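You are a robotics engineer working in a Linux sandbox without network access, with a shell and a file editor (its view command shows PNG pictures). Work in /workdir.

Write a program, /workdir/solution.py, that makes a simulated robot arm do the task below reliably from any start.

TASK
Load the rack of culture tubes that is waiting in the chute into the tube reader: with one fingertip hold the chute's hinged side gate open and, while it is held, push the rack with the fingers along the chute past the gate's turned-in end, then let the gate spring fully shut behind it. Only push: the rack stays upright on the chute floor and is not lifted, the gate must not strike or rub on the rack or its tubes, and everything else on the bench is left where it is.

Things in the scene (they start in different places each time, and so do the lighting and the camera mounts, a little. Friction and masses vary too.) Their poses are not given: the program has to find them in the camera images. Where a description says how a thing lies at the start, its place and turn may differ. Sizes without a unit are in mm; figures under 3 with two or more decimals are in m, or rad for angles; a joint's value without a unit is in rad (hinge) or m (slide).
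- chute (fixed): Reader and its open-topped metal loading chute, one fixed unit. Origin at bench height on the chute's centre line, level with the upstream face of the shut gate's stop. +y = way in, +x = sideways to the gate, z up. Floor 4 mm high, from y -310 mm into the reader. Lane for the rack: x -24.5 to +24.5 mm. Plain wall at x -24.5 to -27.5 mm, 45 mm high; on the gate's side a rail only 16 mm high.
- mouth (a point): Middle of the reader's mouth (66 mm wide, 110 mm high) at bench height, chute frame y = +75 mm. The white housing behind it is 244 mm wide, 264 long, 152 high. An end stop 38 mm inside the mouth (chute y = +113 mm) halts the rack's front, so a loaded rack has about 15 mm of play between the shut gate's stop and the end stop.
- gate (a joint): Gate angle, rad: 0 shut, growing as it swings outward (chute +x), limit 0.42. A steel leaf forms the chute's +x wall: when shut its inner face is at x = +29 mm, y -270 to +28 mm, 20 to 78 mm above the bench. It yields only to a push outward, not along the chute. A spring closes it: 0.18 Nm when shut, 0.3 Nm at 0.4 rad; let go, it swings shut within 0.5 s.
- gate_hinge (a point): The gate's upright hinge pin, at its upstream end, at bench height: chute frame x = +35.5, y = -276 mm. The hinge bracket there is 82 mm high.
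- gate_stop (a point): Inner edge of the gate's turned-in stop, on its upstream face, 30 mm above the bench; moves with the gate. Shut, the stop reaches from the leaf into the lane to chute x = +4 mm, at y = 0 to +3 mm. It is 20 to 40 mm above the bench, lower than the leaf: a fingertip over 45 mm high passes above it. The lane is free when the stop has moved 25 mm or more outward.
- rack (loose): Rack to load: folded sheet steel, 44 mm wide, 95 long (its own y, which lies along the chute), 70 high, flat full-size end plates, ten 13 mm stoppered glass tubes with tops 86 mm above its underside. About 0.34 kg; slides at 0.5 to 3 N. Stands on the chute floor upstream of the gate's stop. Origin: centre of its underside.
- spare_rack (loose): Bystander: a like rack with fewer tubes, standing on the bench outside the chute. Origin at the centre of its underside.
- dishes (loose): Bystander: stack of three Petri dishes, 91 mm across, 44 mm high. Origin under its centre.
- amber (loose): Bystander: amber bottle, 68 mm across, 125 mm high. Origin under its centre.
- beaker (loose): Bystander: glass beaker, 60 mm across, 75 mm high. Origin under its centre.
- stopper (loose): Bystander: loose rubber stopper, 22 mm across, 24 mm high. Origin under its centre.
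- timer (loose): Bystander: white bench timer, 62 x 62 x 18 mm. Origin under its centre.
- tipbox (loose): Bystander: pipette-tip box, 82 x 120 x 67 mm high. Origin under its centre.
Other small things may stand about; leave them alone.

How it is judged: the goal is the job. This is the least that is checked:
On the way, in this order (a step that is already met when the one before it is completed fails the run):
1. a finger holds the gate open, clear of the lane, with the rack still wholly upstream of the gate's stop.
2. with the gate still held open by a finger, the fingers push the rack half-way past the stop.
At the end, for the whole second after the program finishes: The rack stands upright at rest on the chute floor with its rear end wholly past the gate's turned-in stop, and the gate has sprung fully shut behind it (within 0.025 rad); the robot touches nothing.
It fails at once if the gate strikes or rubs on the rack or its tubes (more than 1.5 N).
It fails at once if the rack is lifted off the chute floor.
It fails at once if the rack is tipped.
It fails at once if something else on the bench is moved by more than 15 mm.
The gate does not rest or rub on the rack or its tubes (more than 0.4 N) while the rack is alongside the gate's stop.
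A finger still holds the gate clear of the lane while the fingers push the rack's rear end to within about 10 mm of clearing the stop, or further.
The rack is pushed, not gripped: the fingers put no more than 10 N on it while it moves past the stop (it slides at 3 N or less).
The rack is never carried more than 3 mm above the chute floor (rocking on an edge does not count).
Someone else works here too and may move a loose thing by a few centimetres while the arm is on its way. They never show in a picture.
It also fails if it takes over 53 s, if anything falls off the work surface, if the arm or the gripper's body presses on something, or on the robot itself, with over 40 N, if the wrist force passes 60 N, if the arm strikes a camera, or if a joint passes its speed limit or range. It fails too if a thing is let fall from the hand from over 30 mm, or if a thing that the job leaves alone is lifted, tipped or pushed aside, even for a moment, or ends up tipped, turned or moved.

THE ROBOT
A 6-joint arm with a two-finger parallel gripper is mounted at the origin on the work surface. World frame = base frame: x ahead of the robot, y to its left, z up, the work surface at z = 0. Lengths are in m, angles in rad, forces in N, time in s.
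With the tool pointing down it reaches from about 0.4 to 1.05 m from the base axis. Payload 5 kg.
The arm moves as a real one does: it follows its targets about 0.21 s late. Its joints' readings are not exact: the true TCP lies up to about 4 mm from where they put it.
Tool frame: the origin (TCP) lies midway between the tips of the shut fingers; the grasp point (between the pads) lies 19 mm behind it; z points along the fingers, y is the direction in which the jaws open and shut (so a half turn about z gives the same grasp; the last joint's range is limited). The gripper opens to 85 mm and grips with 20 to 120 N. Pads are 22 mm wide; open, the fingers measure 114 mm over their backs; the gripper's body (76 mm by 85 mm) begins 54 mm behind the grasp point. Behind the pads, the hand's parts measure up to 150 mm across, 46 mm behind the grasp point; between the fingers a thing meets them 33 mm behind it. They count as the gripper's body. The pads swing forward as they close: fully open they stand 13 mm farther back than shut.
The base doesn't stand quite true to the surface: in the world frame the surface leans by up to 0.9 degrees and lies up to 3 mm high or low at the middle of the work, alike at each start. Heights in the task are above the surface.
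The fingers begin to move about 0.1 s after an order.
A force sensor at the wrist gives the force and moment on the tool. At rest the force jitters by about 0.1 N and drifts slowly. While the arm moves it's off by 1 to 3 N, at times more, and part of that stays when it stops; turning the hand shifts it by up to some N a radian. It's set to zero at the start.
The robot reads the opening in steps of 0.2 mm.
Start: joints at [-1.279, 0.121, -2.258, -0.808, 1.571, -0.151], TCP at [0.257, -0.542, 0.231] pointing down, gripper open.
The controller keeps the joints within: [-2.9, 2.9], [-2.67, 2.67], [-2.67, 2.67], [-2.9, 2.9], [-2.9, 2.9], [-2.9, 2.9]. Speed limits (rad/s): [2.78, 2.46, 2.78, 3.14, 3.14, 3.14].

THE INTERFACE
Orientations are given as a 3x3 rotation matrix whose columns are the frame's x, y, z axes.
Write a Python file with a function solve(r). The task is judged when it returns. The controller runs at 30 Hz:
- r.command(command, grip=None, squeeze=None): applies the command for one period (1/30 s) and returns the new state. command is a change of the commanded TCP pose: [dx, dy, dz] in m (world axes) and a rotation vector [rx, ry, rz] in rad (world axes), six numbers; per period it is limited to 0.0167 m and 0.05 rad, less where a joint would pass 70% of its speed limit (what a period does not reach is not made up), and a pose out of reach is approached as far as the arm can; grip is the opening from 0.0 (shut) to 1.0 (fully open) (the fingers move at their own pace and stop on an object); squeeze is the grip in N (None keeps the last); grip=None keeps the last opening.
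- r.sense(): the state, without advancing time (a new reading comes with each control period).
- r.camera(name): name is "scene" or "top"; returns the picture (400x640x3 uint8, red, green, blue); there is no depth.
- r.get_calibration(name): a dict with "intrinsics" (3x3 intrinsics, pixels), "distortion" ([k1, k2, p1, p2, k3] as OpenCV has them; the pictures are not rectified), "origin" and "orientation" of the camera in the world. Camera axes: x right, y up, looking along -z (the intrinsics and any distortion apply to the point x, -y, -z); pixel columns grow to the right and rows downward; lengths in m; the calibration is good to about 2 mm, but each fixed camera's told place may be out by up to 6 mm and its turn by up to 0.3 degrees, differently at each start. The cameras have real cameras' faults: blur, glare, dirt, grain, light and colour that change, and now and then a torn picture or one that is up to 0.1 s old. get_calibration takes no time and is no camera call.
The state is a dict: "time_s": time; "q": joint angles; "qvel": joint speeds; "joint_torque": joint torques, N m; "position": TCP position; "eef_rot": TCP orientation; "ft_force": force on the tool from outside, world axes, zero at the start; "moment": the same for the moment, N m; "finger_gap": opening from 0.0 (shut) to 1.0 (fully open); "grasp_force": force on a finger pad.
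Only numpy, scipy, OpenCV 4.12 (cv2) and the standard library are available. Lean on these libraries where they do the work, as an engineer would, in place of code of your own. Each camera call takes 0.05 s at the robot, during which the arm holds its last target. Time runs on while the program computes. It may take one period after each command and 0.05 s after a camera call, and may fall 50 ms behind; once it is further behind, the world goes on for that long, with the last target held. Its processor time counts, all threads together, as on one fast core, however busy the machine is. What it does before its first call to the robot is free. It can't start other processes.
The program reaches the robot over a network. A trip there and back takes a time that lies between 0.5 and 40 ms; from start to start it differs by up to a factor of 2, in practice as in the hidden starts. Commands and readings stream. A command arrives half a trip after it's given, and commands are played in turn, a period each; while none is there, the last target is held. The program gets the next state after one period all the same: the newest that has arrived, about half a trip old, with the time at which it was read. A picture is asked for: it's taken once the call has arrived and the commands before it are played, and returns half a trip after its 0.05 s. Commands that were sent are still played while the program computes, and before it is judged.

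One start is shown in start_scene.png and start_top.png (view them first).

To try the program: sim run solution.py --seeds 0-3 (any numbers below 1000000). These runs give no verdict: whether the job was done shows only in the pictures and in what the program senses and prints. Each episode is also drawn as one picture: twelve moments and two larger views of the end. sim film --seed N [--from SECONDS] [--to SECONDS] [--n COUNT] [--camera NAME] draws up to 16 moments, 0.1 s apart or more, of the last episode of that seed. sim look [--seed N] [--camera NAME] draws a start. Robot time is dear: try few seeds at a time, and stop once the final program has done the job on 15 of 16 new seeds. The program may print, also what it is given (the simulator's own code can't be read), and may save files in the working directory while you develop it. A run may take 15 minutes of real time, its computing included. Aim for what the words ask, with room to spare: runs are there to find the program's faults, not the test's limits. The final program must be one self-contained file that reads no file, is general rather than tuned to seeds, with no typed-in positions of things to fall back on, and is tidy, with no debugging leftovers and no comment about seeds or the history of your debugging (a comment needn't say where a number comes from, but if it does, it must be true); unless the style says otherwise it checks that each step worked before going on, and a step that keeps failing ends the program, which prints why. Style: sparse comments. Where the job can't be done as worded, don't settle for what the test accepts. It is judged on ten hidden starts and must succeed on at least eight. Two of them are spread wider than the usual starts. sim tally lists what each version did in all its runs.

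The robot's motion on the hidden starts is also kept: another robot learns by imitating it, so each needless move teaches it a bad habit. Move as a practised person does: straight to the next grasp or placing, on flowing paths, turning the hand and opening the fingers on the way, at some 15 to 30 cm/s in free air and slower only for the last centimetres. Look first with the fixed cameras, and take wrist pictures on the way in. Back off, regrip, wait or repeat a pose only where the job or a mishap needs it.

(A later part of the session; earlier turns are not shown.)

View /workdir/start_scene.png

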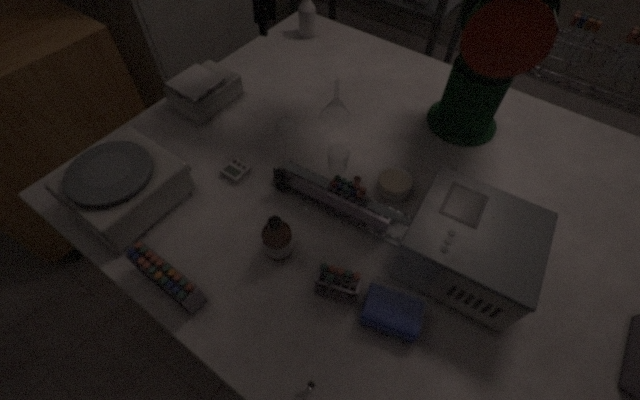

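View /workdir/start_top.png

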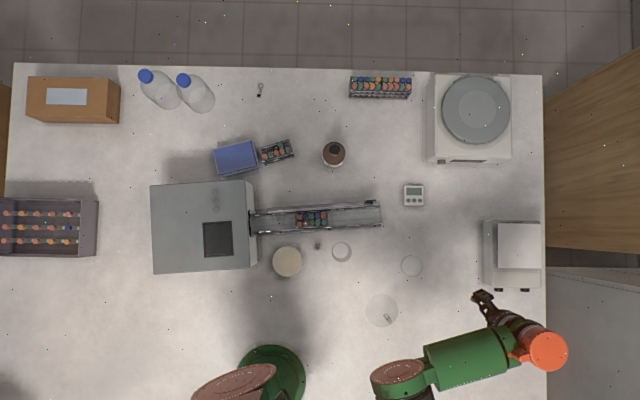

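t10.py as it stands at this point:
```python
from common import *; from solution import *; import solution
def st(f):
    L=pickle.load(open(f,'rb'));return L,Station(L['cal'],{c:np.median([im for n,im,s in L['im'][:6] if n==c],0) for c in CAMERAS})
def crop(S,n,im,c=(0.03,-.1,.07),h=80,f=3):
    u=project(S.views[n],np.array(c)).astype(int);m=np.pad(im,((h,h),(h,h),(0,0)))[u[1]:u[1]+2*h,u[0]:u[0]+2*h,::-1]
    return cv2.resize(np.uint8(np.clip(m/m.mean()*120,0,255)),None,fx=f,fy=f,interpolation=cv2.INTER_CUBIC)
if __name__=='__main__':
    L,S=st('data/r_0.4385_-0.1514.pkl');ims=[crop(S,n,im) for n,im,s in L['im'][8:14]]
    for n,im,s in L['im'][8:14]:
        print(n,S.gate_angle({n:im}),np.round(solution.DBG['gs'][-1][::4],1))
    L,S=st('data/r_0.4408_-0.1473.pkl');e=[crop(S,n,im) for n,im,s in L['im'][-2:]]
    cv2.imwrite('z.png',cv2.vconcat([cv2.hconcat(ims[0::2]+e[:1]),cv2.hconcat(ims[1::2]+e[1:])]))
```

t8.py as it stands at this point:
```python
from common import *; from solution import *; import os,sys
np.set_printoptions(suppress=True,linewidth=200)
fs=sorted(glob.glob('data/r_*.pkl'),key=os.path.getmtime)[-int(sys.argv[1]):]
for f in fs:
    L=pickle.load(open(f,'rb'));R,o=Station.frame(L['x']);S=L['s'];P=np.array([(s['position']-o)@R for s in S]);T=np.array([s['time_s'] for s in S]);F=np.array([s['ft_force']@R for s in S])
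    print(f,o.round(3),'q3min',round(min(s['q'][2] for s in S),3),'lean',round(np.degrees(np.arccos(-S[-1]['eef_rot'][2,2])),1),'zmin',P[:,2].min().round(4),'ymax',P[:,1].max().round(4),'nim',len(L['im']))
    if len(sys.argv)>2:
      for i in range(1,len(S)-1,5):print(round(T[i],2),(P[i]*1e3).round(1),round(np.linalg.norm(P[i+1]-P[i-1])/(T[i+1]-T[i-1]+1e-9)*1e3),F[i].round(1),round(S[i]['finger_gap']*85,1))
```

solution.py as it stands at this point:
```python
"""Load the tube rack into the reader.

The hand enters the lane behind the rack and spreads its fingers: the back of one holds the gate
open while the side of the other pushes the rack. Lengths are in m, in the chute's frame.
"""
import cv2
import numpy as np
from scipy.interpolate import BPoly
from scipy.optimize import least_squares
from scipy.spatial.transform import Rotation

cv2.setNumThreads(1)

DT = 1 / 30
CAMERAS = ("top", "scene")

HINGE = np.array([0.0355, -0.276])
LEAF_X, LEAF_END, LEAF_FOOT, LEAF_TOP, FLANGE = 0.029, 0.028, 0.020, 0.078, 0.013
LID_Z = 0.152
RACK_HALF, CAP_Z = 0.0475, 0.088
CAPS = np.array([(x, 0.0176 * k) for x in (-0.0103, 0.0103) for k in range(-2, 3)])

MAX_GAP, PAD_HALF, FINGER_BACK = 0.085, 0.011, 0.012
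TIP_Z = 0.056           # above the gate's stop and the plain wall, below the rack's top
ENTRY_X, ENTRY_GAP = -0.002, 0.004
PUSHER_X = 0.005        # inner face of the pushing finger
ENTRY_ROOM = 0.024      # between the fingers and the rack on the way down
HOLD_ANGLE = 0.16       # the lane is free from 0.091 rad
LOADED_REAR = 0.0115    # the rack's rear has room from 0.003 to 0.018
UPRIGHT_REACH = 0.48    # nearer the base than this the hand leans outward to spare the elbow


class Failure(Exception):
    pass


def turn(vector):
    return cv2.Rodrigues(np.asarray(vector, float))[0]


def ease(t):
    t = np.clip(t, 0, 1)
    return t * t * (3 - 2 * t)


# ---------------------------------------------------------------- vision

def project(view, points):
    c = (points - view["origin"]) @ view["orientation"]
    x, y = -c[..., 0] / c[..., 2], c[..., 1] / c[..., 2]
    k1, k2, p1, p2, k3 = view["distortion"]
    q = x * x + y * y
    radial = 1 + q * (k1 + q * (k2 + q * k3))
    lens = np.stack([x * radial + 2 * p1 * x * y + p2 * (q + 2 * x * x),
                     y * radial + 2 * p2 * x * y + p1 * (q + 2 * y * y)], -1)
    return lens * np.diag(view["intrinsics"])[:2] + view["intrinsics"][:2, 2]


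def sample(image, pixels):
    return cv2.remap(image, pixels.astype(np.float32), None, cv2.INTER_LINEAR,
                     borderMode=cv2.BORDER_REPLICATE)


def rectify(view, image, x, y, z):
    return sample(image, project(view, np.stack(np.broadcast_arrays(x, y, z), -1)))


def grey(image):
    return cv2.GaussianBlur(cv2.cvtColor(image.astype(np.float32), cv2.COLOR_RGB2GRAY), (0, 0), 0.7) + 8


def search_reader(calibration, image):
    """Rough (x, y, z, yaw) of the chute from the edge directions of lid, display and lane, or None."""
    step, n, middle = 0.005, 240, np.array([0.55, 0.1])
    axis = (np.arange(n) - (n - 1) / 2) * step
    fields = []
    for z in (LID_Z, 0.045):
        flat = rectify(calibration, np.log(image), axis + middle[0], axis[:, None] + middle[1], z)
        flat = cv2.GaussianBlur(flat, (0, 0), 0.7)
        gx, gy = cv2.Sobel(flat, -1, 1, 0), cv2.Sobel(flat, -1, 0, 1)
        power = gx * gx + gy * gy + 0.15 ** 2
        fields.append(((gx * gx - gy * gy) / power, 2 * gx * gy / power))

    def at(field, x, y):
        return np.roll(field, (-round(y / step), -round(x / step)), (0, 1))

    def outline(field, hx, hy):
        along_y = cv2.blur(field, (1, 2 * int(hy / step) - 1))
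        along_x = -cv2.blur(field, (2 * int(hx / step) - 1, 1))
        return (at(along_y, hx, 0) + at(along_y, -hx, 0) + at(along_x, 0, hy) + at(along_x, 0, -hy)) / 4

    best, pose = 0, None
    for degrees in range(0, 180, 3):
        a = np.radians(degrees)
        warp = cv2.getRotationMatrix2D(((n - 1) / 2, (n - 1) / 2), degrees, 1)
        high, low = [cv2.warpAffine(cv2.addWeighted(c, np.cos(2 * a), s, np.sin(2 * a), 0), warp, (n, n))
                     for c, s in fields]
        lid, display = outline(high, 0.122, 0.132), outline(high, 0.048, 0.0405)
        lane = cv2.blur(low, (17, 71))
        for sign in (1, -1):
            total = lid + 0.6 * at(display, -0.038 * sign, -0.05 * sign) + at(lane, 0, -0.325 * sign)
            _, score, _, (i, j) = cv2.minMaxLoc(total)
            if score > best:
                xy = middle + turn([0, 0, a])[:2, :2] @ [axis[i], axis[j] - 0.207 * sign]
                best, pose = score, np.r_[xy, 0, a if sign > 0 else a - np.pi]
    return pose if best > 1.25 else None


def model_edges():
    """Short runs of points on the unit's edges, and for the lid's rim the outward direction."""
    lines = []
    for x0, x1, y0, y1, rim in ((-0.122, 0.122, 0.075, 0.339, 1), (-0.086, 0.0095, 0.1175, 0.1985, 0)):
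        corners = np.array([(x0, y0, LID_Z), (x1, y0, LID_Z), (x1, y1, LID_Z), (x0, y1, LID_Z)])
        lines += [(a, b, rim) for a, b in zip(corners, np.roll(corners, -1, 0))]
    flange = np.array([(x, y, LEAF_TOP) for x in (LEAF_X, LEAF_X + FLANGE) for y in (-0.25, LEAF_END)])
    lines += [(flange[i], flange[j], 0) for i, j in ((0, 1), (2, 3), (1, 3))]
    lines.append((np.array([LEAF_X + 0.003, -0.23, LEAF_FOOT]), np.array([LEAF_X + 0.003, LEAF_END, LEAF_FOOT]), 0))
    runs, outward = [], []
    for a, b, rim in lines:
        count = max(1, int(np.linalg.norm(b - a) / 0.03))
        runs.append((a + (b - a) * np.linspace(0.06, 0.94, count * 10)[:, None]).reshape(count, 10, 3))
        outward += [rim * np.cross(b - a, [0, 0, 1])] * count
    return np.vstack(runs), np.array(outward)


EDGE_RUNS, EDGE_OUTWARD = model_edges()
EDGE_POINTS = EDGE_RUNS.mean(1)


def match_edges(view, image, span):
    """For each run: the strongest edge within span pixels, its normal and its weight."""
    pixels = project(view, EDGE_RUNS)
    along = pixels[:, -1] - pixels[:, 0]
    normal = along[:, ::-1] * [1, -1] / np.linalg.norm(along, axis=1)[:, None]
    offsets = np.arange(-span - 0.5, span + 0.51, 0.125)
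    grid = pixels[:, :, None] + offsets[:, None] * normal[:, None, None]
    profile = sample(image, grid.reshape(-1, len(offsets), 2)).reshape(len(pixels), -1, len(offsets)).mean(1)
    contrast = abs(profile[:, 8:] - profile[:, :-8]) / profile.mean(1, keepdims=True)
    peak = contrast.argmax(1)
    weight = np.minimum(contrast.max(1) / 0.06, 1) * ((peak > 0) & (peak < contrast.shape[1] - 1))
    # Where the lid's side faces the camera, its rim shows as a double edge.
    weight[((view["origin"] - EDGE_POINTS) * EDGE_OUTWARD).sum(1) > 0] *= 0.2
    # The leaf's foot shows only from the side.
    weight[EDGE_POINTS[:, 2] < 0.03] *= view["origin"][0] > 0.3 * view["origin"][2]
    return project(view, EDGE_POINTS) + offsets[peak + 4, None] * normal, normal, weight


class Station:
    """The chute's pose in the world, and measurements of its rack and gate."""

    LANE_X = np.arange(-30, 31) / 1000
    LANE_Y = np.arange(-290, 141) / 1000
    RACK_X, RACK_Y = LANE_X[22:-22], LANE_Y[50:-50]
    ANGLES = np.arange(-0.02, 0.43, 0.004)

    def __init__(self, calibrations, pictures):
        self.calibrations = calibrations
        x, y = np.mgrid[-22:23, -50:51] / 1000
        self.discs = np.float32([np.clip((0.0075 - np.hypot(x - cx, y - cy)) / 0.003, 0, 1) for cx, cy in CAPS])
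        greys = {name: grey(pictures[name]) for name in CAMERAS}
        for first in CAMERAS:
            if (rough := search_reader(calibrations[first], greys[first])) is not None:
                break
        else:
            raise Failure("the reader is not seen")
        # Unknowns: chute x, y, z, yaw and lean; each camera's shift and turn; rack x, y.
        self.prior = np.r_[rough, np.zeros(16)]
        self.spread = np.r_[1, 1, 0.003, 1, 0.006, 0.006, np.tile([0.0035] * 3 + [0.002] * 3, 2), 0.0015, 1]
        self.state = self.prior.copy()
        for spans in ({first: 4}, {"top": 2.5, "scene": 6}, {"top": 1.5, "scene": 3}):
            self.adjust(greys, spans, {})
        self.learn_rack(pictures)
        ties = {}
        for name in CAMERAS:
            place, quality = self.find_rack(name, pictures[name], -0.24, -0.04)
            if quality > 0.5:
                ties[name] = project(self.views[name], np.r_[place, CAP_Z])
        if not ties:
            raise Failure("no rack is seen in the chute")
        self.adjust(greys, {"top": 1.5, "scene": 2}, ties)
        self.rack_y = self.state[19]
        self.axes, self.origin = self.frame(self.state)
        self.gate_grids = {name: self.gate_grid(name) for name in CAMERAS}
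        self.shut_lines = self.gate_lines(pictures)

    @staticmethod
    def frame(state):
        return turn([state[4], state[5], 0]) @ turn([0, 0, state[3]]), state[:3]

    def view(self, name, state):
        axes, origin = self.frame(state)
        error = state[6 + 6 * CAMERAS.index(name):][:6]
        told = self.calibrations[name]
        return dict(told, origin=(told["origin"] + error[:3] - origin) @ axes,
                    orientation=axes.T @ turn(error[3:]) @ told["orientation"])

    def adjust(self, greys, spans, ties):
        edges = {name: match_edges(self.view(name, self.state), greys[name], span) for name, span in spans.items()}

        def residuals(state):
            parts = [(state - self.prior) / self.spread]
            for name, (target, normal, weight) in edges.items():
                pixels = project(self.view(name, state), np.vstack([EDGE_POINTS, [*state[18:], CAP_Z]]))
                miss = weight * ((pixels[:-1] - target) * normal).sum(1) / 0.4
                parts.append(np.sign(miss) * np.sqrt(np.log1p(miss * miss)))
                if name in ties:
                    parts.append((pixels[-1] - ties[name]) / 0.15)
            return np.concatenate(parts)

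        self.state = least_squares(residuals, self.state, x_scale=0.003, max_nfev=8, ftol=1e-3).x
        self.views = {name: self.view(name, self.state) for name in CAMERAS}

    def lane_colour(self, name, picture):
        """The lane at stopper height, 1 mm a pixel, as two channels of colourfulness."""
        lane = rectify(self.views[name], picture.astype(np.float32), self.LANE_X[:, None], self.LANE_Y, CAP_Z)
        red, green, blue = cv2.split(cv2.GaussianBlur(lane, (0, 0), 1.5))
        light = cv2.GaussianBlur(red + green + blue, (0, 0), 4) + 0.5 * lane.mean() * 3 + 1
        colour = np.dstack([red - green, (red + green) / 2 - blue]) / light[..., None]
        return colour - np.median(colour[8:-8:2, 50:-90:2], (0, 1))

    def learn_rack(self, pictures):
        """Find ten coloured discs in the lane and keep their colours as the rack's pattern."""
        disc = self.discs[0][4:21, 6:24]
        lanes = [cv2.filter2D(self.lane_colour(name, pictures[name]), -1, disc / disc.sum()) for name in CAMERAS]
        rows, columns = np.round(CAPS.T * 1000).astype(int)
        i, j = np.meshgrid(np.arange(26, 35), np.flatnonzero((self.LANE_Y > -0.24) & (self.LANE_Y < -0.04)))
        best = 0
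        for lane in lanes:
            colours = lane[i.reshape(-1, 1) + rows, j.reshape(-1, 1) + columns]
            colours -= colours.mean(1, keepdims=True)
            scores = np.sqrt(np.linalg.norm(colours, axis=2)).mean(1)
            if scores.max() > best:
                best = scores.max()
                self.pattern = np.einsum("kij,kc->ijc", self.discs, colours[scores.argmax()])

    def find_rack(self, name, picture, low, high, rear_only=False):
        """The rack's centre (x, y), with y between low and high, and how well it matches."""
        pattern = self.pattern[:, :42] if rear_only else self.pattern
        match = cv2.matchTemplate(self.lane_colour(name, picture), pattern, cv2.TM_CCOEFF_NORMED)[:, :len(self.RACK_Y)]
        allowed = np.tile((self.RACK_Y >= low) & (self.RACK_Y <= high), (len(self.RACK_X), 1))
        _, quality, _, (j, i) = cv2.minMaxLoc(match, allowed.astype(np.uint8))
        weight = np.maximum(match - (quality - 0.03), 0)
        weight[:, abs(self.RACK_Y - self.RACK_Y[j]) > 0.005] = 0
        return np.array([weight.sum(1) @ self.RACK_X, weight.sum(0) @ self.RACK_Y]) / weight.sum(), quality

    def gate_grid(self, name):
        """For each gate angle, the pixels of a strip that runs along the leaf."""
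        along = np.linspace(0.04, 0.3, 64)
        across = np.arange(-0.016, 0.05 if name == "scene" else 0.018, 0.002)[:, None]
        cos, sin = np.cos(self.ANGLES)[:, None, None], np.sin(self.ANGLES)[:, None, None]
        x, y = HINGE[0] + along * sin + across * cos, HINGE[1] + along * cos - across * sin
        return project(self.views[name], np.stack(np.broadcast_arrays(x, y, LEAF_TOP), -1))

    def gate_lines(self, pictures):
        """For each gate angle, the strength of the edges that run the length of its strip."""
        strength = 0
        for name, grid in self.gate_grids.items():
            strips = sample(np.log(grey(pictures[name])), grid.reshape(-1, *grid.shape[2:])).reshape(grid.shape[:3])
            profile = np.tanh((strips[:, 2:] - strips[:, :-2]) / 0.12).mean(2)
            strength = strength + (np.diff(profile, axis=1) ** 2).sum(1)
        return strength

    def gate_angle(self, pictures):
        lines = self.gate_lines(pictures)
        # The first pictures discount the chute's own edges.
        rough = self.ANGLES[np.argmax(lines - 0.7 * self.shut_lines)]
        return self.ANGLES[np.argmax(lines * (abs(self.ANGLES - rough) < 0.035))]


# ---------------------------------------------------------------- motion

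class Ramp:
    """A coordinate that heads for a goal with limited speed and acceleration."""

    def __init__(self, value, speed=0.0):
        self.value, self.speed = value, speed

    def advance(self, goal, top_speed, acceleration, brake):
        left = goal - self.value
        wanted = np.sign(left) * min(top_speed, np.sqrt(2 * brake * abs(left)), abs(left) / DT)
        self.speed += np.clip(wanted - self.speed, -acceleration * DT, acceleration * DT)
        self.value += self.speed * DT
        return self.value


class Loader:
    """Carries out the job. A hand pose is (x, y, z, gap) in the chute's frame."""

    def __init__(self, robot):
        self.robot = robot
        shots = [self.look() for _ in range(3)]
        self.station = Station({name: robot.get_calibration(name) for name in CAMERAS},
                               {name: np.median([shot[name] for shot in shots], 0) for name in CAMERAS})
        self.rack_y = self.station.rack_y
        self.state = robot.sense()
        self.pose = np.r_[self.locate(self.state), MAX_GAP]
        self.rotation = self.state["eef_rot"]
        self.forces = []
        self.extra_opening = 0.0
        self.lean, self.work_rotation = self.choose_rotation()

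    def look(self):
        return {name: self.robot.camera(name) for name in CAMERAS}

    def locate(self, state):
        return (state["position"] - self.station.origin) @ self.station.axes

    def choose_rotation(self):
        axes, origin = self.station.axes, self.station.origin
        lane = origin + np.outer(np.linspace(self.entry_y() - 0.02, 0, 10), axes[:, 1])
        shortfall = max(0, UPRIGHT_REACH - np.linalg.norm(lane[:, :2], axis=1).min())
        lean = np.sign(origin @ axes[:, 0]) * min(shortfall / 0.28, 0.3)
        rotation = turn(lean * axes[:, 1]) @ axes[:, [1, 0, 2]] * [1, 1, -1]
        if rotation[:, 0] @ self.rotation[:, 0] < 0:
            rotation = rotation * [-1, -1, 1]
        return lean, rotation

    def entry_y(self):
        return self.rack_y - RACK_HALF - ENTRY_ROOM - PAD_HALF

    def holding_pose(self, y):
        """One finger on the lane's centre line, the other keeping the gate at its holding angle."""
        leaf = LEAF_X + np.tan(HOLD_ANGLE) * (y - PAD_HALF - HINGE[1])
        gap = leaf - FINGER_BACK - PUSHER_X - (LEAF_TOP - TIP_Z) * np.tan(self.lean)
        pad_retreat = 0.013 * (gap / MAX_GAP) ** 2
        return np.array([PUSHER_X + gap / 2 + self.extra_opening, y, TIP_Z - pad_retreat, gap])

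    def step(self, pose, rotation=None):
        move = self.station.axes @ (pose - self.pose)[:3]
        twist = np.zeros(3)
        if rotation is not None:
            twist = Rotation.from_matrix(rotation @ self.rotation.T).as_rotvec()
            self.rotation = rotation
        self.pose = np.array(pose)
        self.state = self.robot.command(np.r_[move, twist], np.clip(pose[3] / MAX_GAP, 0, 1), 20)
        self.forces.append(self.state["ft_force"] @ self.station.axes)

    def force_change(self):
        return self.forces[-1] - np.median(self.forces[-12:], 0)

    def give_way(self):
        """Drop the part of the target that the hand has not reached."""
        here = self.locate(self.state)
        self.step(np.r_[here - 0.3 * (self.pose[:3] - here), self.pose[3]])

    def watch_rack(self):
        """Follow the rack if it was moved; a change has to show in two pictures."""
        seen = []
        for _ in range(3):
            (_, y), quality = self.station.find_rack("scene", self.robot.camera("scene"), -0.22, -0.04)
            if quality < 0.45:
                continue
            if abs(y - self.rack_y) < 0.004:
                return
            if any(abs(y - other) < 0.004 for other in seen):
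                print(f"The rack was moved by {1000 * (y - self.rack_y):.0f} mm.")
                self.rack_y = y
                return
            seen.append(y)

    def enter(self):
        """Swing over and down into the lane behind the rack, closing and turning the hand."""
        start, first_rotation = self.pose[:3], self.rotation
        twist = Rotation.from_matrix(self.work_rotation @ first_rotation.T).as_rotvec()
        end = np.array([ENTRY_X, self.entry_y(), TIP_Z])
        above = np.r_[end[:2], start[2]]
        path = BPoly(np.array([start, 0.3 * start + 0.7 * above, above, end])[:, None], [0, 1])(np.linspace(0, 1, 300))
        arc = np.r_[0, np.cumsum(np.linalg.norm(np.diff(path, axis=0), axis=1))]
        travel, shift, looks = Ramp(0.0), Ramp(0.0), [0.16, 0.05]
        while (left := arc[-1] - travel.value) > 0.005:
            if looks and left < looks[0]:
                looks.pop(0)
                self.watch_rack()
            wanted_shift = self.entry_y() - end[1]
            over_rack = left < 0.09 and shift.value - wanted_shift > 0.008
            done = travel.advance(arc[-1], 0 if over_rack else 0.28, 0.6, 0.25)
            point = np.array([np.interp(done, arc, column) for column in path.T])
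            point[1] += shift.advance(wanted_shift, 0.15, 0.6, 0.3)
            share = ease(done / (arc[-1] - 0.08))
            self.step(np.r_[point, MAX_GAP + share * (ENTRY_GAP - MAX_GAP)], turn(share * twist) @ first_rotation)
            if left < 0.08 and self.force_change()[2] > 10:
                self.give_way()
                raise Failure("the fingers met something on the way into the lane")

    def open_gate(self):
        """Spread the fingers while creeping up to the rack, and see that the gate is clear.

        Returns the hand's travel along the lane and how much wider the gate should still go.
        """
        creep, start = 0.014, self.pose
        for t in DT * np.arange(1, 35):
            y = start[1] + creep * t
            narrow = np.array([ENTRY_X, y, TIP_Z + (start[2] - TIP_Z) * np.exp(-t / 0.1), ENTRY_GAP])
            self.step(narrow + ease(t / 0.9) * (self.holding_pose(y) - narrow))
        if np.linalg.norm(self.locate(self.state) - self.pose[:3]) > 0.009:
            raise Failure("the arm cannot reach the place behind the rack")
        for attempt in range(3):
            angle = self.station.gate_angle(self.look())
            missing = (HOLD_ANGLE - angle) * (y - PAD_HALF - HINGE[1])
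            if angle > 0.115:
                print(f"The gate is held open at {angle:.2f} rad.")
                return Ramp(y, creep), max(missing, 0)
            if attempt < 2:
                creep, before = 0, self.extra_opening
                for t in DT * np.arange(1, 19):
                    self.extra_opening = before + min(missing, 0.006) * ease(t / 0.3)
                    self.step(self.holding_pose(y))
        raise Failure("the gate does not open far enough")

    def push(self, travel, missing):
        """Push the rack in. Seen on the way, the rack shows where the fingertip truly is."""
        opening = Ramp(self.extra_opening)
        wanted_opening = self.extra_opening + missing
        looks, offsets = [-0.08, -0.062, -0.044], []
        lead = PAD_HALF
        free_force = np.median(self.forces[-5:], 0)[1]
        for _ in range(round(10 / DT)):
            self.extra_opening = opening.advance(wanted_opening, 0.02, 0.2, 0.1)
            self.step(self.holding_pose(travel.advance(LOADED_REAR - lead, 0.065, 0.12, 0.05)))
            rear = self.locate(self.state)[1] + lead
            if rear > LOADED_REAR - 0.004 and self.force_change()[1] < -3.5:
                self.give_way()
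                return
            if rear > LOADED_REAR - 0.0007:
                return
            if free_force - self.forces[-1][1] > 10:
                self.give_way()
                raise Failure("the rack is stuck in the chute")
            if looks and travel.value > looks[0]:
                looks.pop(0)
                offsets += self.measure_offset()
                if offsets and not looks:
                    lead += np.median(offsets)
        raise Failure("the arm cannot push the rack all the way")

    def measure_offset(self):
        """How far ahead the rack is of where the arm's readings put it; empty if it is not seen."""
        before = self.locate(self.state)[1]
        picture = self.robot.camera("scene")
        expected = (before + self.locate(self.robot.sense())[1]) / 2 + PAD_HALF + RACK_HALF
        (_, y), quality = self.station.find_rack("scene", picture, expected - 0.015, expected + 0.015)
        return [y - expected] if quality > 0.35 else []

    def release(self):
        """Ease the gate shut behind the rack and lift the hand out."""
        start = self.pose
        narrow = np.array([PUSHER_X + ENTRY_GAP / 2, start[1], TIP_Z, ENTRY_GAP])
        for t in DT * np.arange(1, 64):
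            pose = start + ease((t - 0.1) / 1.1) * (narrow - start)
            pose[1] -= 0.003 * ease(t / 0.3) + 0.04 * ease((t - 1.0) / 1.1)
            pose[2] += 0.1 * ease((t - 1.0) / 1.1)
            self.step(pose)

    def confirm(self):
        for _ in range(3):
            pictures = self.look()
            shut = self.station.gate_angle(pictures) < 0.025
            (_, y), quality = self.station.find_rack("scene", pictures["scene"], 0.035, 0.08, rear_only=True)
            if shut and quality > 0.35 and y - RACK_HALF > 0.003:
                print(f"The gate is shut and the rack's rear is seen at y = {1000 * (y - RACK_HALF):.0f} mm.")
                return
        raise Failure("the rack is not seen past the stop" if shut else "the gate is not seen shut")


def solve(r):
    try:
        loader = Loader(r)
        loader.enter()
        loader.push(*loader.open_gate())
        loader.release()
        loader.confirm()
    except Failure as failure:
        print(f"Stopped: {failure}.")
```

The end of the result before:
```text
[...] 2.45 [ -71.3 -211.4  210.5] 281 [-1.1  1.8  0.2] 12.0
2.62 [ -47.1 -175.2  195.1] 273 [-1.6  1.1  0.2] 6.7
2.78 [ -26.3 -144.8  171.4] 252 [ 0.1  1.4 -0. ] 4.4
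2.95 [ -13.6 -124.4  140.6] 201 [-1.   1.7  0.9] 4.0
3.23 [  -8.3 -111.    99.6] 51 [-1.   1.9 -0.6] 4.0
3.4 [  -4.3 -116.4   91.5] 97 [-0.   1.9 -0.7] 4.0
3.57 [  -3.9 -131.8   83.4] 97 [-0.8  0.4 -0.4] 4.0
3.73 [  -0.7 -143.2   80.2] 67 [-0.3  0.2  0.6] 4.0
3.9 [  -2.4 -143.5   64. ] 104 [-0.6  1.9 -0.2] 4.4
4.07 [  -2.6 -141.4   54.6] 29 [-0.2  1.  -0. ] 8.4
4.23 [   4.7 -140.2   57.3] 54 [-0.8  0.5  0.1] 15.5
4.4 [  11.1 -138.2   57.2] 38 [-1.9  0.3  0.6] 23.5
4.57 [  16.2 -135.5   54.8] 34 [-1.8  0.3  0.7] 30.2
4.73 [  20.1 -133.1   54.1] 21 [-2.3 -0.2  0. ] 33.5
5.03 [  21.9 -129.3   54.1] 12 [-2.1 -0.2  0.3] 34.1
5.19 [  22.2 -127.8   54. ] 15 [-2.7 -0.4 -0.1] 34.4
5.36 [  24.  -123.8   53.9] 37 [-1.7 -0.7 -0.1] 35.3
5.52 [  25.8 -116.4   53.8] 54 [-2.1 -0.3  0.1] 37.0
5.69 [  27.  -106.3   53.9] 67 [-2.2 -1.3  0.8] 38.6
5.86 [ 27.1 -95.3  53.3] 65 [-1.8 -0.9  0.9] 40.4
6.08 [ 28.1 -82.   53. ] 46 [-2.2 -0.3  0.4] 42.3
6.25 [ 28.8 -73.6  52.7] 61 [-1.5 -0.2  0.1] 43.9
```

```bash
cd /workdir; python3 - <<'E'
s=open('solution.py').read()
s=s.replace("[0.16, 0.05]","[0.18, 0.07]").replace("done = travel.advance(arc[-1], 0 if over_rack else 0.28, 0.6, 0.25)","top_speed, acceleration = (0, 1.2) if over_rack else (0.28, 0.6)\n            done = travel.advance(arc[-1], top_speed, acceleration, 0.25)")
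s=s.replace('''    # The leaf's foot shows only from the side.
''','''    # The leaf's edges lie close together, and its foot shows only from the side.
    weight[EDGE_POINTS[:, 2] < LID_Z - 0.01] *= span <= 2
''')
s=s.replace('''({first: 4}, {"top": 2.5, "scene": 6}, {"top": 1.5, "scene": 3})''','''({first: 4}, {"top": 3, "scene": 6}, {"top": 2.5, "scene": 2.5})''').replace('{"top": 1.5, "scene": 2}, ties','{"top": 1, "scene": 1.5}, ties')
open('solution.py','w').write(s)
E
cat > t13.py <<'E'
from t10 import *; import os,time
np.set_printoptions(suppress=True,linewidth=200)
real=solution.search_reader
D=[(d['cal'],{c:np.median(d[c],0) for c in CAMERAS}) for d in load()]
for f in sorted(glob.glob('data/r_*.pkl'),key=os.path.getmtime)[-5:]:
    L=pickle.load(open(f,'rb'));D.append((L['cal'],{c:np.median([im for n,im,s in L['im'][:6] if n==c],0) for c in CAMERAS}))
col=[]
for cal,pics in D:
    solution.search_reader=real;A=Station(cal,pics)
    solution.search_reader=lambda c,g: None if c is cal['top'] else real(c,g)
    B=Station(cal,pics);print((A.state*1e3).round(1)[[0,1,2,3,4,5,18,19]],np.round((B.state-A.state)[[0,1,2,3,19]]*1e3,1))
    row=[]
    for n in CAMERAS:
        m=rectify(A.views[n],pics[n].astype(np.float32),np.arange(.055,0,-.0005)[:,None],np.arange(-.3,.06,.0005),.078);m=np.uint8(np.clip(m/m.mean()*120,0,255))[:,:,::-1].copy()
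        m[26,::8]=m[52,::8]=m[::4,656]=(0,0,255);row.append(m)
    col.append(cv2.hconcat(row))
cv2.imwrite('z.png',cv2.vconcat(col))
E
python3 t13.py
```

View /workdir/z.png

```text
[ 497.    13.5   -1.4 -193.7    3.7    2.     1.3  -65.4] [-0.2 -1.   1.   5.1  0.5]
[416.8 103.6  -4.2 178.4  -0.3  -2.2   0.4 -88.7] [ 0.3 -0.3  0.3 -0.7  0.3]
[ 493.6   94.9   -0.4 -161.6    2.5   -1.9    0.5  -72.5] [ 0.   0.1 -0.   0.1 -0.1]
[427.3  71.9  -2.9  35.3   2.   -5.   -1.6 -87.8] [-0.   0.  -0.1  0.1 -0.1]
[481.7   6.   -1.8 -87.7   2.2  -1.4  -0.9 -88.9] [ 0.   0.1 -0.2 -0.4 -0.1]
[ 483.8   67.3   -1.  -173.     5.1   -5.3    1.   -89.4] [ 0.3 -0.1  0.2  0.5  0.1]
[ 447.8    0.9    0.8 -109.    -4.5   -2.7    0.2  -65.2] [-0.   0.1 -0.1  0.  -0.1]
[494.2 -43.3  -0.2 -49.8  -0.3  -2.7   1.9 -77.2] [-0.1  0.2 -0.3  0.1 -0.2]
[514.8 126.   -2.3 110.2  -0.8  -9.5   1.6 -89.7] [ 0.1 -0.1  0.2 -0.2  0.1]
[485.3 -29.6  -1.7 108.8   2.3  -2.9   1.5 -64.4] [-0.3  0.1 -0.4  1.8 -0.2]
[ 517.8  -92.7   -1.3 -145.7    3.5    1.     1.3 -100.2] [ 0.1  0.  -0.   0.2 -0.1]
[ 425.2  -95.9   -1.  -189.2    2.1   -3.7    0.6  -64. ] [-0.  -0.  -0.   0.4 -0. ]
[ 528.9   46.3   -5.1 -140.8   -0.4    1.2    2.   -96.8] [ 0.   0.3 -0.6  1.8 -0.3]
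[640.1  24.5   0.5 -94.   -3.4  -5.9  -1.2 -63.7] [-0.1 -0.2  0.2 -0.2  0.2]
[ 447.1   19.3   -0.6    6.1   -1.    -6.4   -0.4 -103.1] [-0.1  0.1 -0.   0.1 -0.1]
[ 493.3  -85.8    2.  -162.3    5.9    2.4   -0.7  -61.1] [ 0.2  0.1 -0.  -0.2 -0.1]
[ 443.9   21.5   -0.1 -158.2    4.2   -3.5    0.   -67.1] [ 0.2 -0.1  0.3  0.8  0.1]
[480.7  58.2  -2.3   3.    0.5  -4.8   0.4 -80.4] [ 0. -0.  0. -0. -0.]
[523.6  27.7  -1.6  61.5   1.8  -1.4  -0.5 -61.7] [ 0.1 -0.2  0.2 -0.3  0.1]
```

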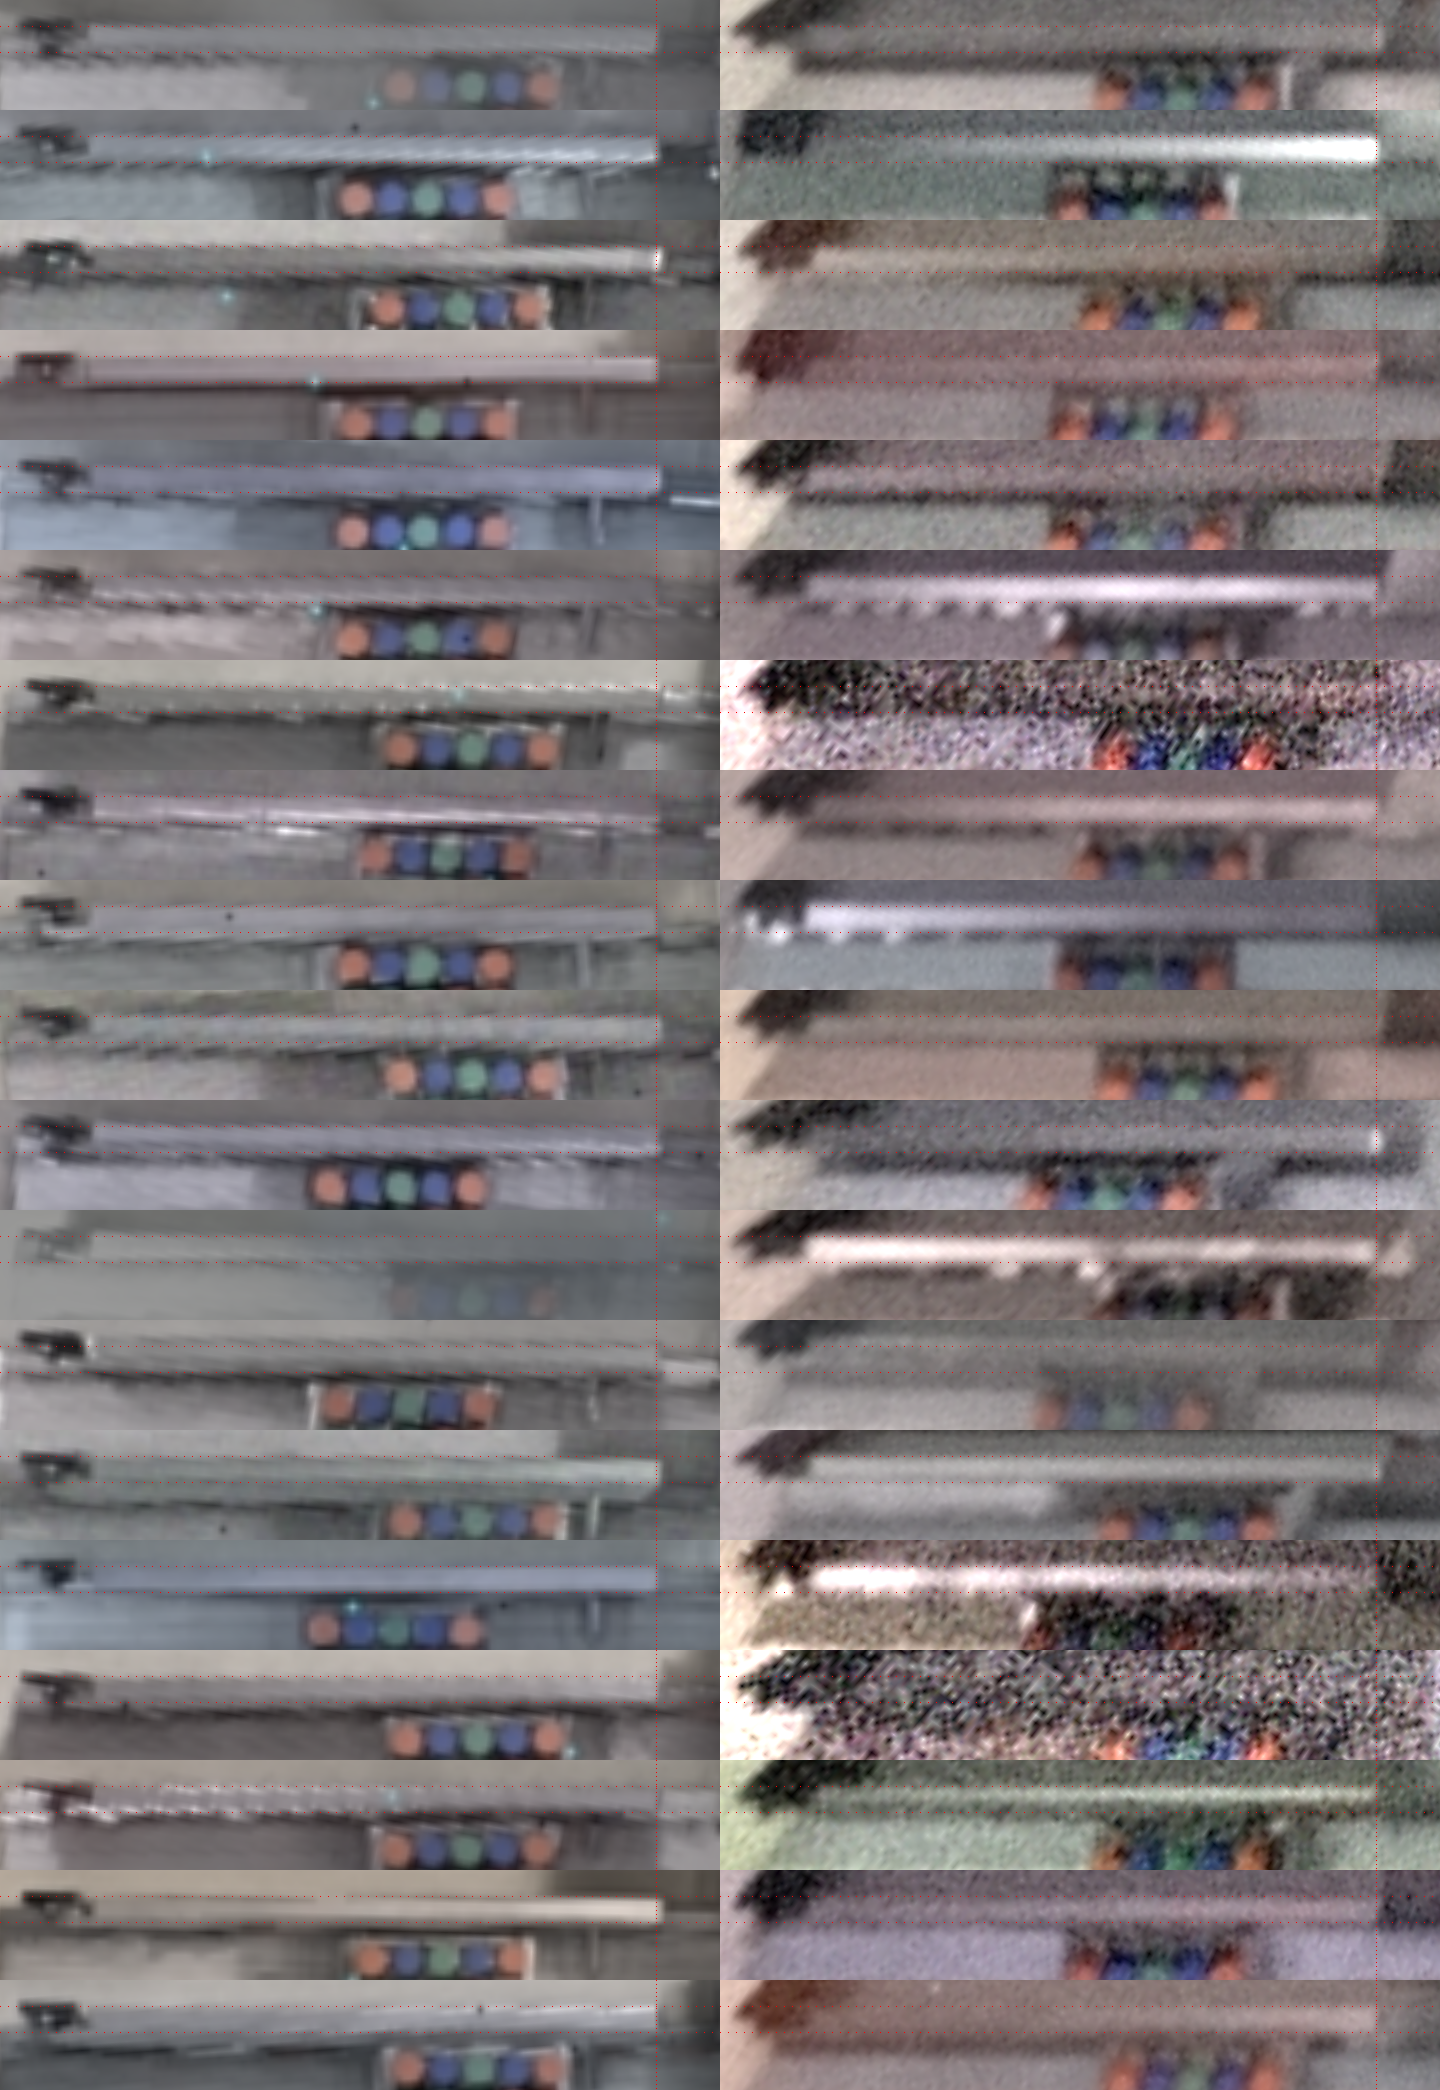

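```bash
cd /workdir; sed -n '/^# -* motion/,$p' solution.py; awk 'length>120' solution.py; sim run solution.py --seeds 100-107
```

```text
# ---------------------------------------------------------------- motion

class Ramp:
    """A coordinate that heads for a goal with limited speed and acceleration."""

    def __init__(self, value, speed=0.0):
        self.value, self.speed = value, speed

    def advance(self, goal, top_speed, acceleration, brake):
        left = goal - self.value
        wanted = np.sign(left) * min(top_speed, np.sqrt(2 * brake * abs(left)), abs(left) / DT)
        self.speed += np.clip(wanted - self.speed, -acceleration * DT, acceleration * DT)
        self.value += self.speed * DT
        return self.value


class Loader:
    """Carries out the job. A hand pose is (x, y, z, gap) in the chute's frame."""

    def __init__(self, robot):
        self.robot = robot
        shots = [self.look() for _ in range(3)]
        self.station = Station({name: robot.get_calibration(name) for name in CAMERAS},
                               {name: np.median([shot[name] for shot in shots], 0) for name in CAMERAS})
        self.rack_y = self.station.rack_y
        self.state = robot.sense()
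        self.pose = np.r_[self.locate(self.state), MAX_GAP]
        self.rotation = self.state["eef_rot"]
        self.forces = []
        self.extra_opening = 0.0
        self.lean, self.work_rotation = self.choose_rotation()

    def look(self):
        return {name: self.robot.camera(name) for name in CAMERAS}

    def locate(self, state):
        return (state["position"] - self.station.origin) @ self.station.axes

    def choose_rotation(self):
        axes, origin = self.station.axes, self.station.origin
        lane = origin + np.outer(np.linspace(self.entry_y() - 0.02, 0, 10), axes[:, 1])
        shortfall = max(0, UPRIGHT_REACH - np.linalg.norm(lane[:, :2], axis=1).min())
        lean = np.sign(origin @ axes[:, 0]) * min(shortfall / 0.28, 0.3)
        rotation = turn(lean * axes[:, 1]) @ axes[:, [1, 0, 2]] * [1, 1, -1]
        if rotation[:, 0] @ self.rotation[:, 0] < 0:
            rotation = rotation * [-1, -1, 1]
        return lean, rotation

    def entry_y(self):
        return self.rack_y - RACK_HALF - ENTRY_ROOM - PAD_HALF

    def holding_pose(self, y):
        """One finger on the lane's centre line, the other keeping the gate at its holding angle."""
        leaf = LEAF_X + np.tan(HOLD_ANGLE) * (y - PAD_HALF - HINGE[1])
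        gap = leaf - FINGER_BACK - PUSHER_X - (LEAF_TOP - TIP_Z) * np.tan(self.lean)
        pad_retreat = 0.013 * (gap / MAX_GAP) ** 2
        return np.array([PUSHER_X + gap / 2 + self.extra_opening, y, TIP_Z - pad_retreat, gap])

    def step(self, pose, rotation=None):
        move = self.station.axes @ (pose - self.pose)[:3]
        twist = np.zeros(3)
        if rotation is not None:
            twist = Rotation.from_matrix(rotation @ self.rotation.T).as_rotvec()
            self.rotation = rotation
        self.pose = np.array(pose)
        self.state = self.robot.command(np.r_[move, twist], np.clip(pose[3] / MAX_GAP, 0, 1), 20)
        self.forces.append(self.state["ft_force"] @ self.station.axes)

    def force_change(self):
        return self.forces[-1] - np.median(self.forces[-12:], 0)

    def give_way(self):
        """Drop the part of the target that the hand has not reached."""
        here = self.locate(self.state)
        self.step(np.r_[here - 0.3 * (self.pose[:3] - here), self.pose[3]])

    def watch_rack(self):
        """Follow the rack if it was moved; a change has to show in two pictures."""
        seen = []
        for _ in range(3):
            (_, y), quality = self.station.find_rack("scene", self.robot.camera("scene"), -0.22, -0.04)
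            if quality < 0.45:
                continue
            if abs(y - self.rack_y) < 0.004:
                return
            if any(abs(y - other) < 0.004 for other in seen):
                print(f"The rack was moved by {1000 * (y - self.rack_y):.0f} mm.")
                self.rack_y = y
                return
            seen.append(y)

    def enter(self):
        """Swing over and down into the lane behind the rack, closing and turning the hand."""
        start, first_rotation = self.pose[:3], self.rotation
        twist = Rotation.from_matrix(self.work_rotation @ first_rotation.T).as_rotvec()
        end = np.array([ENTRY_X, self.entry_y(), TIP_Z])
        above = np.r_[end[:2], start[2]]
        path = BPoly(np.array([start, 0.3 * start + 0.7 * above, above, end])[:, None], [0, 1])(np.linspace(0, 1, 300))
        arc = np.r_[0, np.cumsum(np.linalg.norm(np.diff(path, axis=0), axis=1))]
        travel, shift, looks = Ramp(0.0), Ramp(0.0), [0.18, 0.07]
        while (left := arc[-1] - travel.value) > 0.005:
            if looks and left < looks[0]:
                looks.pop(0)
                self.watch_rack()
            wanted_shift = self.entry_y() - end[1]
            over_rack = left < 0.09 and shift.value - wanted_shift > 0.008
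            top_speed, acceleration = (0, 1.2) if over_rack else (0.28, 0.6)
            done = travel.advance(arc[-1], top_speed, acceleration, 0.25)
            point = np.array([np.interp(done, arc, column) for column in path.T])
            point[1] += shift.advance(wanted_shift, 0.15, 0.6, 0.3)
            share = ease(done / (arc[-1] - 0.08))
            self.step(np.r_[point, MAX_GAP + share * (ENTRY_GAP - MAX_GAP)], turn(share * twist) @ first_rotation)
            if left < 0.08 and self.force_change()[2] > 10:
                self.give_way()
                raise Failure("the fingers met something on the way into the lane")

    def open_gate(self):
        """Spread the fingers while creeping up to the rack, and see that the gate is clear.

        Returns the hand's travel along the lane and how much wider the gate should still go.
        """
        creep, start = 0.014, self.pose
        for t in DT * np.arange(1, 35):
            y = start[1] + creep * t
            narrow = np.array([ENTRY_X, y, TIP_Z + (start[2] - TIP_Z) * np.exp(-t / 0.1), ENTRY_GAP])
            self.step(narrow + ease(t / 0.9) * (self.holding_pose(y) - narrow))
        if np.linalg.norm(self.locate(self.state) - self.pose[:3]) > 0.009:
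            raise Failure("the arm cannot reach the place behind the rack")
        for attempt in range(3):
            angle = self.station.gate_angle(self.look())
            missing = (HOLD_ANGLE - angle) * (y - PAD_HALF - HINGE[1])
            if angle > 0.115:
                print(f"The gate is held open at {angle:.2f} rad.")
                return Ramp(y, creep), max(missing, 0)
            if attempt < 2:
                creep, before = 0, self.extra_opening
                for t in DT * np.arange(1, 19):
                    self.extra_opening = before + min(missing, 0.006) * ease(t / 0.3)
                    self.step(self.holding_pose(y))
        raise Failure("the gate does not open far enough")

    def push(self, travel, missing):
        """Push the rack in. Seen on the way, the rack shows where the fingertip truly is."""
        opening = Ramp(self.extra_opening)
        wanted_opening = self.extra_opening + missing
        looks, offsets = [-0.08, -0.062, -0.044], []
        lead = PAD_HALF
        free_force = np.median(self.forces[-5:], 0)[1]
        for _ in range(round(10 / DT)):
            self.extra_opening = opening.advance(wanted_opening, 0.02, 0.2, 0.1)
            self.step(self.holding_pose(travel.advance(LOADED_REAR - lead, 0.065, 0.12, 0.05)))
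            rear = self.locate(self.state)[1] + lead
            if rear > LOADED_REAR - 0.004 and self.force_change()[1] < -3.5:
                self.give_way()
                return
            if rear > LOADED_REAR - 0.0007:
                return
            if free_force - self.forces[-1][1] > 10:
                self.give_way()
                raise Failure("the rack is stuck in the chute")
            if looks and travel.value > looks[0]:
                looks.pop(0)
                offsets += self.measure_offset()
                if offsets and not looks:
                    lead += np.median(offsets)
        raise Failure("the arm cannot push the rack all the way")

    def measure_offset(self):
        """How far ahead the rack is of where the arm's readings put it; empty if it is not seen."""
        before = self.locate(self.state)[1]
        picture = self.robot.camera("scene")
        expected = (before + self.locate(self.robot.sense())[1]) / 2 + PAD_HALF + RACK_HALF
        (_, y), quality = self.station.find_rack("scene", picture, expected - 0.015, expected + 0.015)
        return [y - expected] if quality > 0.35 else []

    def release(self):
        """Ease the gate shut behind the rack and lift the hand out."""
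        start = self.pose
        narrow = np.array([PUSHER_X + ENTRY_GAP / 2, start[1], TIP_Z, ENTRY_GAP])
        for t in DT * np.arange(1, 64):
            pose = start + ease((t - 0.1) / 1.1) * (narrow - start)
            pose[1] -= 0.003 * ease(t / 0.3) + 0.04 * ease((t - 1.0) / 1.1)
            pose[2] += 0.1 * ease((t - 1.0) / 1.1)
            self.step(pose)

    def confirm(self):
        for _ in range(3):
            pictures = self.look()
            shut = self.station.gate_angle(pictures) < 0.025
            (_, y), quality = self.station.find_rack("scene", pictures["scene"], 0.035, 0.08, rear_only=True)
            if shut and quality > 0.35 and y - RACK_HALF > 0.003:
                print(f"The gate is shut and the rack's rear is seen at y = {1000 * (y - RACK_HALF):.0f} mm.")
                return
        raise Failure("the rack is not seen past the stop" if shut else "the gate is not seen shut")


def solve(r):
    try:
        loader = Loader(r)
        loader.enter()
        loader.push(*loader.open_gate())
        loader.release()
        loader.confirm()
    except Failure as failure:
        print(f"Stopped: {failure}.")
seed 100: ran (11.77 s, 0.3 s of it while the program computed)
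  peaks (forces smoothed over 0.04 s; joint_speed as a share of its limit): {'wrist_N': 4.39, 'joint_speed': 0.35}
  printed:
    The gate is held open at 0.17 rad.
    The gate is shut and the rack's rear is seen at y = 14 mm.
seed 101: ran (11.15 s, 0.21 s of it while the program computed)
  peaks (forces smoothed over 0.04 s; joint_speed as a share of its limit): {'wrist_N': 3.53, 'joint_speed': 0.29}
  printed:
    The gate is held open at 0.19 rad.
    The gate is shut and the rack's rear is seen at y = 14 mm.
seed 102: ran (11.31 s, 0.14 s of it while the program computed)
  peaks (forces smoothed over 0.04 s; joint_speed as a share of its limit): {'wrist_N': 4.34, 'joint_speed': 0.35}
  printed:
    The gate is held open at 0.19 rad.
    The gate is shut and the rack's rear is seen at y = 13 mm.
seed 103: ran (11.24 s, 0.23 s of it while the program computed)
  peaks (forces smoothed over 0.04 s; joint_speed as a share of its limit): {'wrist_N': 4.9, 'joint_speed': 0.28}
  printed:
    The gate is held open at 0.17 rad.
    The gate is shut and the rack's rear is seen at y = 13 mm.
seed 104: ran (11.03 s, 0.24 s of it while the program computed)
  peaks (forces smoothed over 0.04 s; joint_speed as a share of its limit): {'wrist_N': 4.32, 'joint_speed': 0.36}
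  printed:
    The gate is held open at 0.25 rad.
    The gate is shut and the rack's rear is seen at y = 13 mm.
seed 105: ran (12.09 s, 0.15 s of it while the program computed)
  peaks (forces smoothed over 0.04 s; joint_speed as a share of its limit): {'wrist_N': 5.61, 'joint_speed': 0.35}
  printed:
    The gate is held open at 0.32 rad.
    Stopped: the rack is not seen past the stop.
seed 106: ran (11.55 s, 0.23 s of it while the program computed)
  peaks (forces smoothed over 0.04 s; joint_speed as a share of its limit): {'wrist_N': 5.01, 'joint_speed': 0.3}
  printed:
    The gate is held open at 0.20 rad.
    The gate is shut and the rack's rear is seen at y = 13 mm.
seed 107: ran (11.67 s, 0.23 s of it while the program computed)
  peaks (forces smoothed over 0.04 s; joint_speed as a share of its limit): {'wrist_N': 4.68, 'joint_speed': 0.35}
  printed:
    The gate is held open at 0.20 rad.
    The gate is shut and the rack's rear is seen at y = 14 mm.
seed 100 drawn, picture: /workdir/pics/film_34_100.png
seed 101 drawn, picture: /workdir/pics/film_34_101.png
seed 102 drawn, picture: /workdir/pics/film_34_102.png
seed 103 drawn, picture: /workdir/pics/film_34_103.png
seed 104 drawn, picture: /workdir/pics/film_34_104.png
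seed 105 drawn, picture: /workdir/pics/film_34_105.png
seed 106 drawn, picture: /workdir/pics/film_34_106.png
seed 107 drawn, picture: /workdir/pics/film_34_107.png
8 run
```

View /workdir/pics/film_34_105.png

```bash
cd /workdir; sim film --seed 105 --from 2.5 --to 8.5 --n 12 --camera top
```

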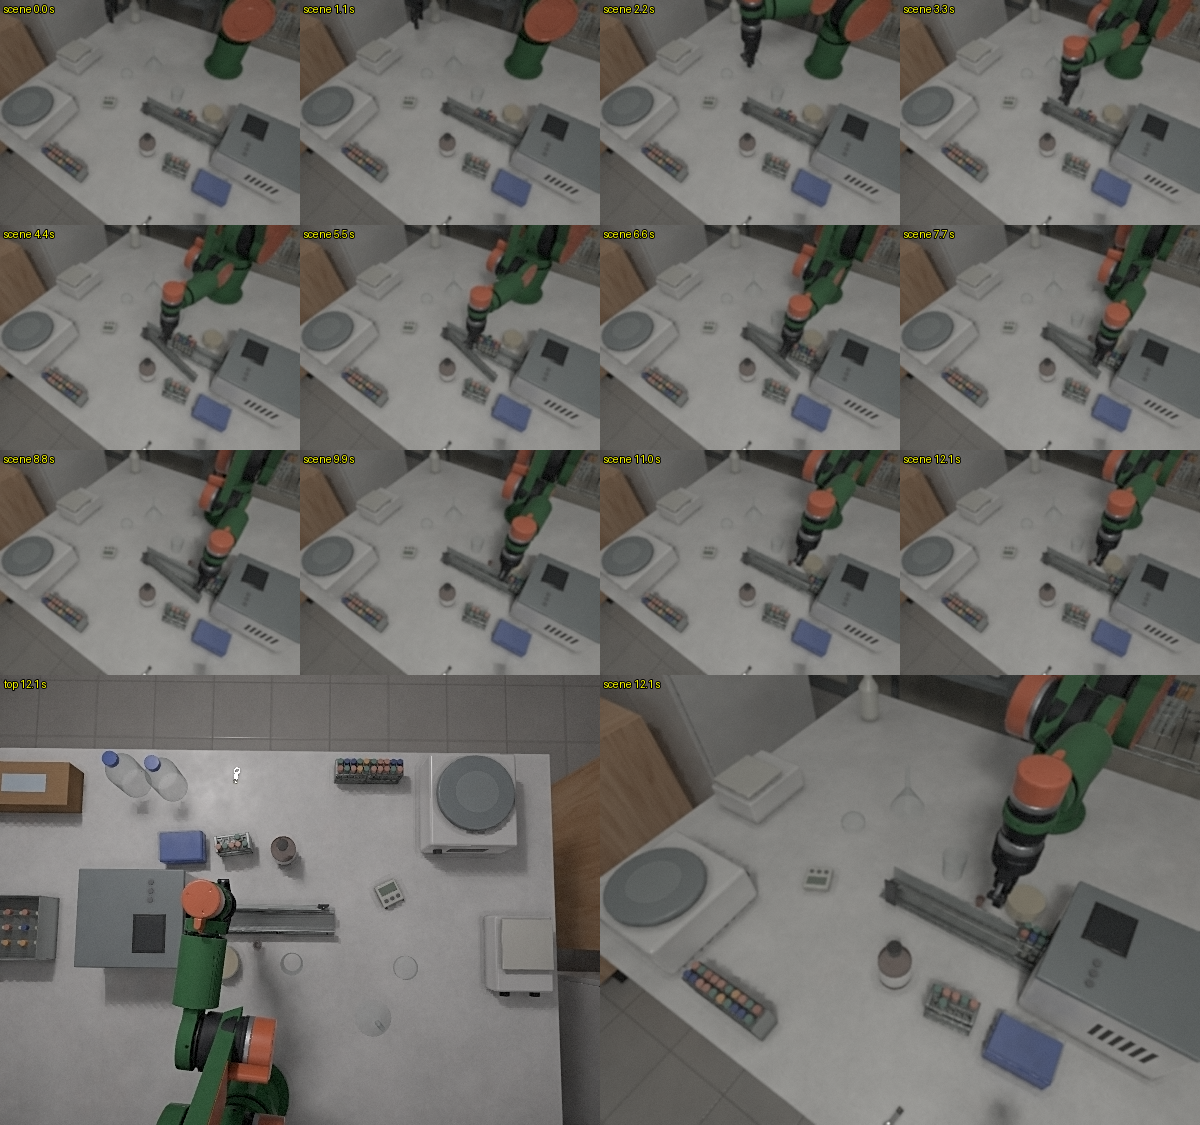

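```text
picture: /workdir/pics/part_0_105.png
```

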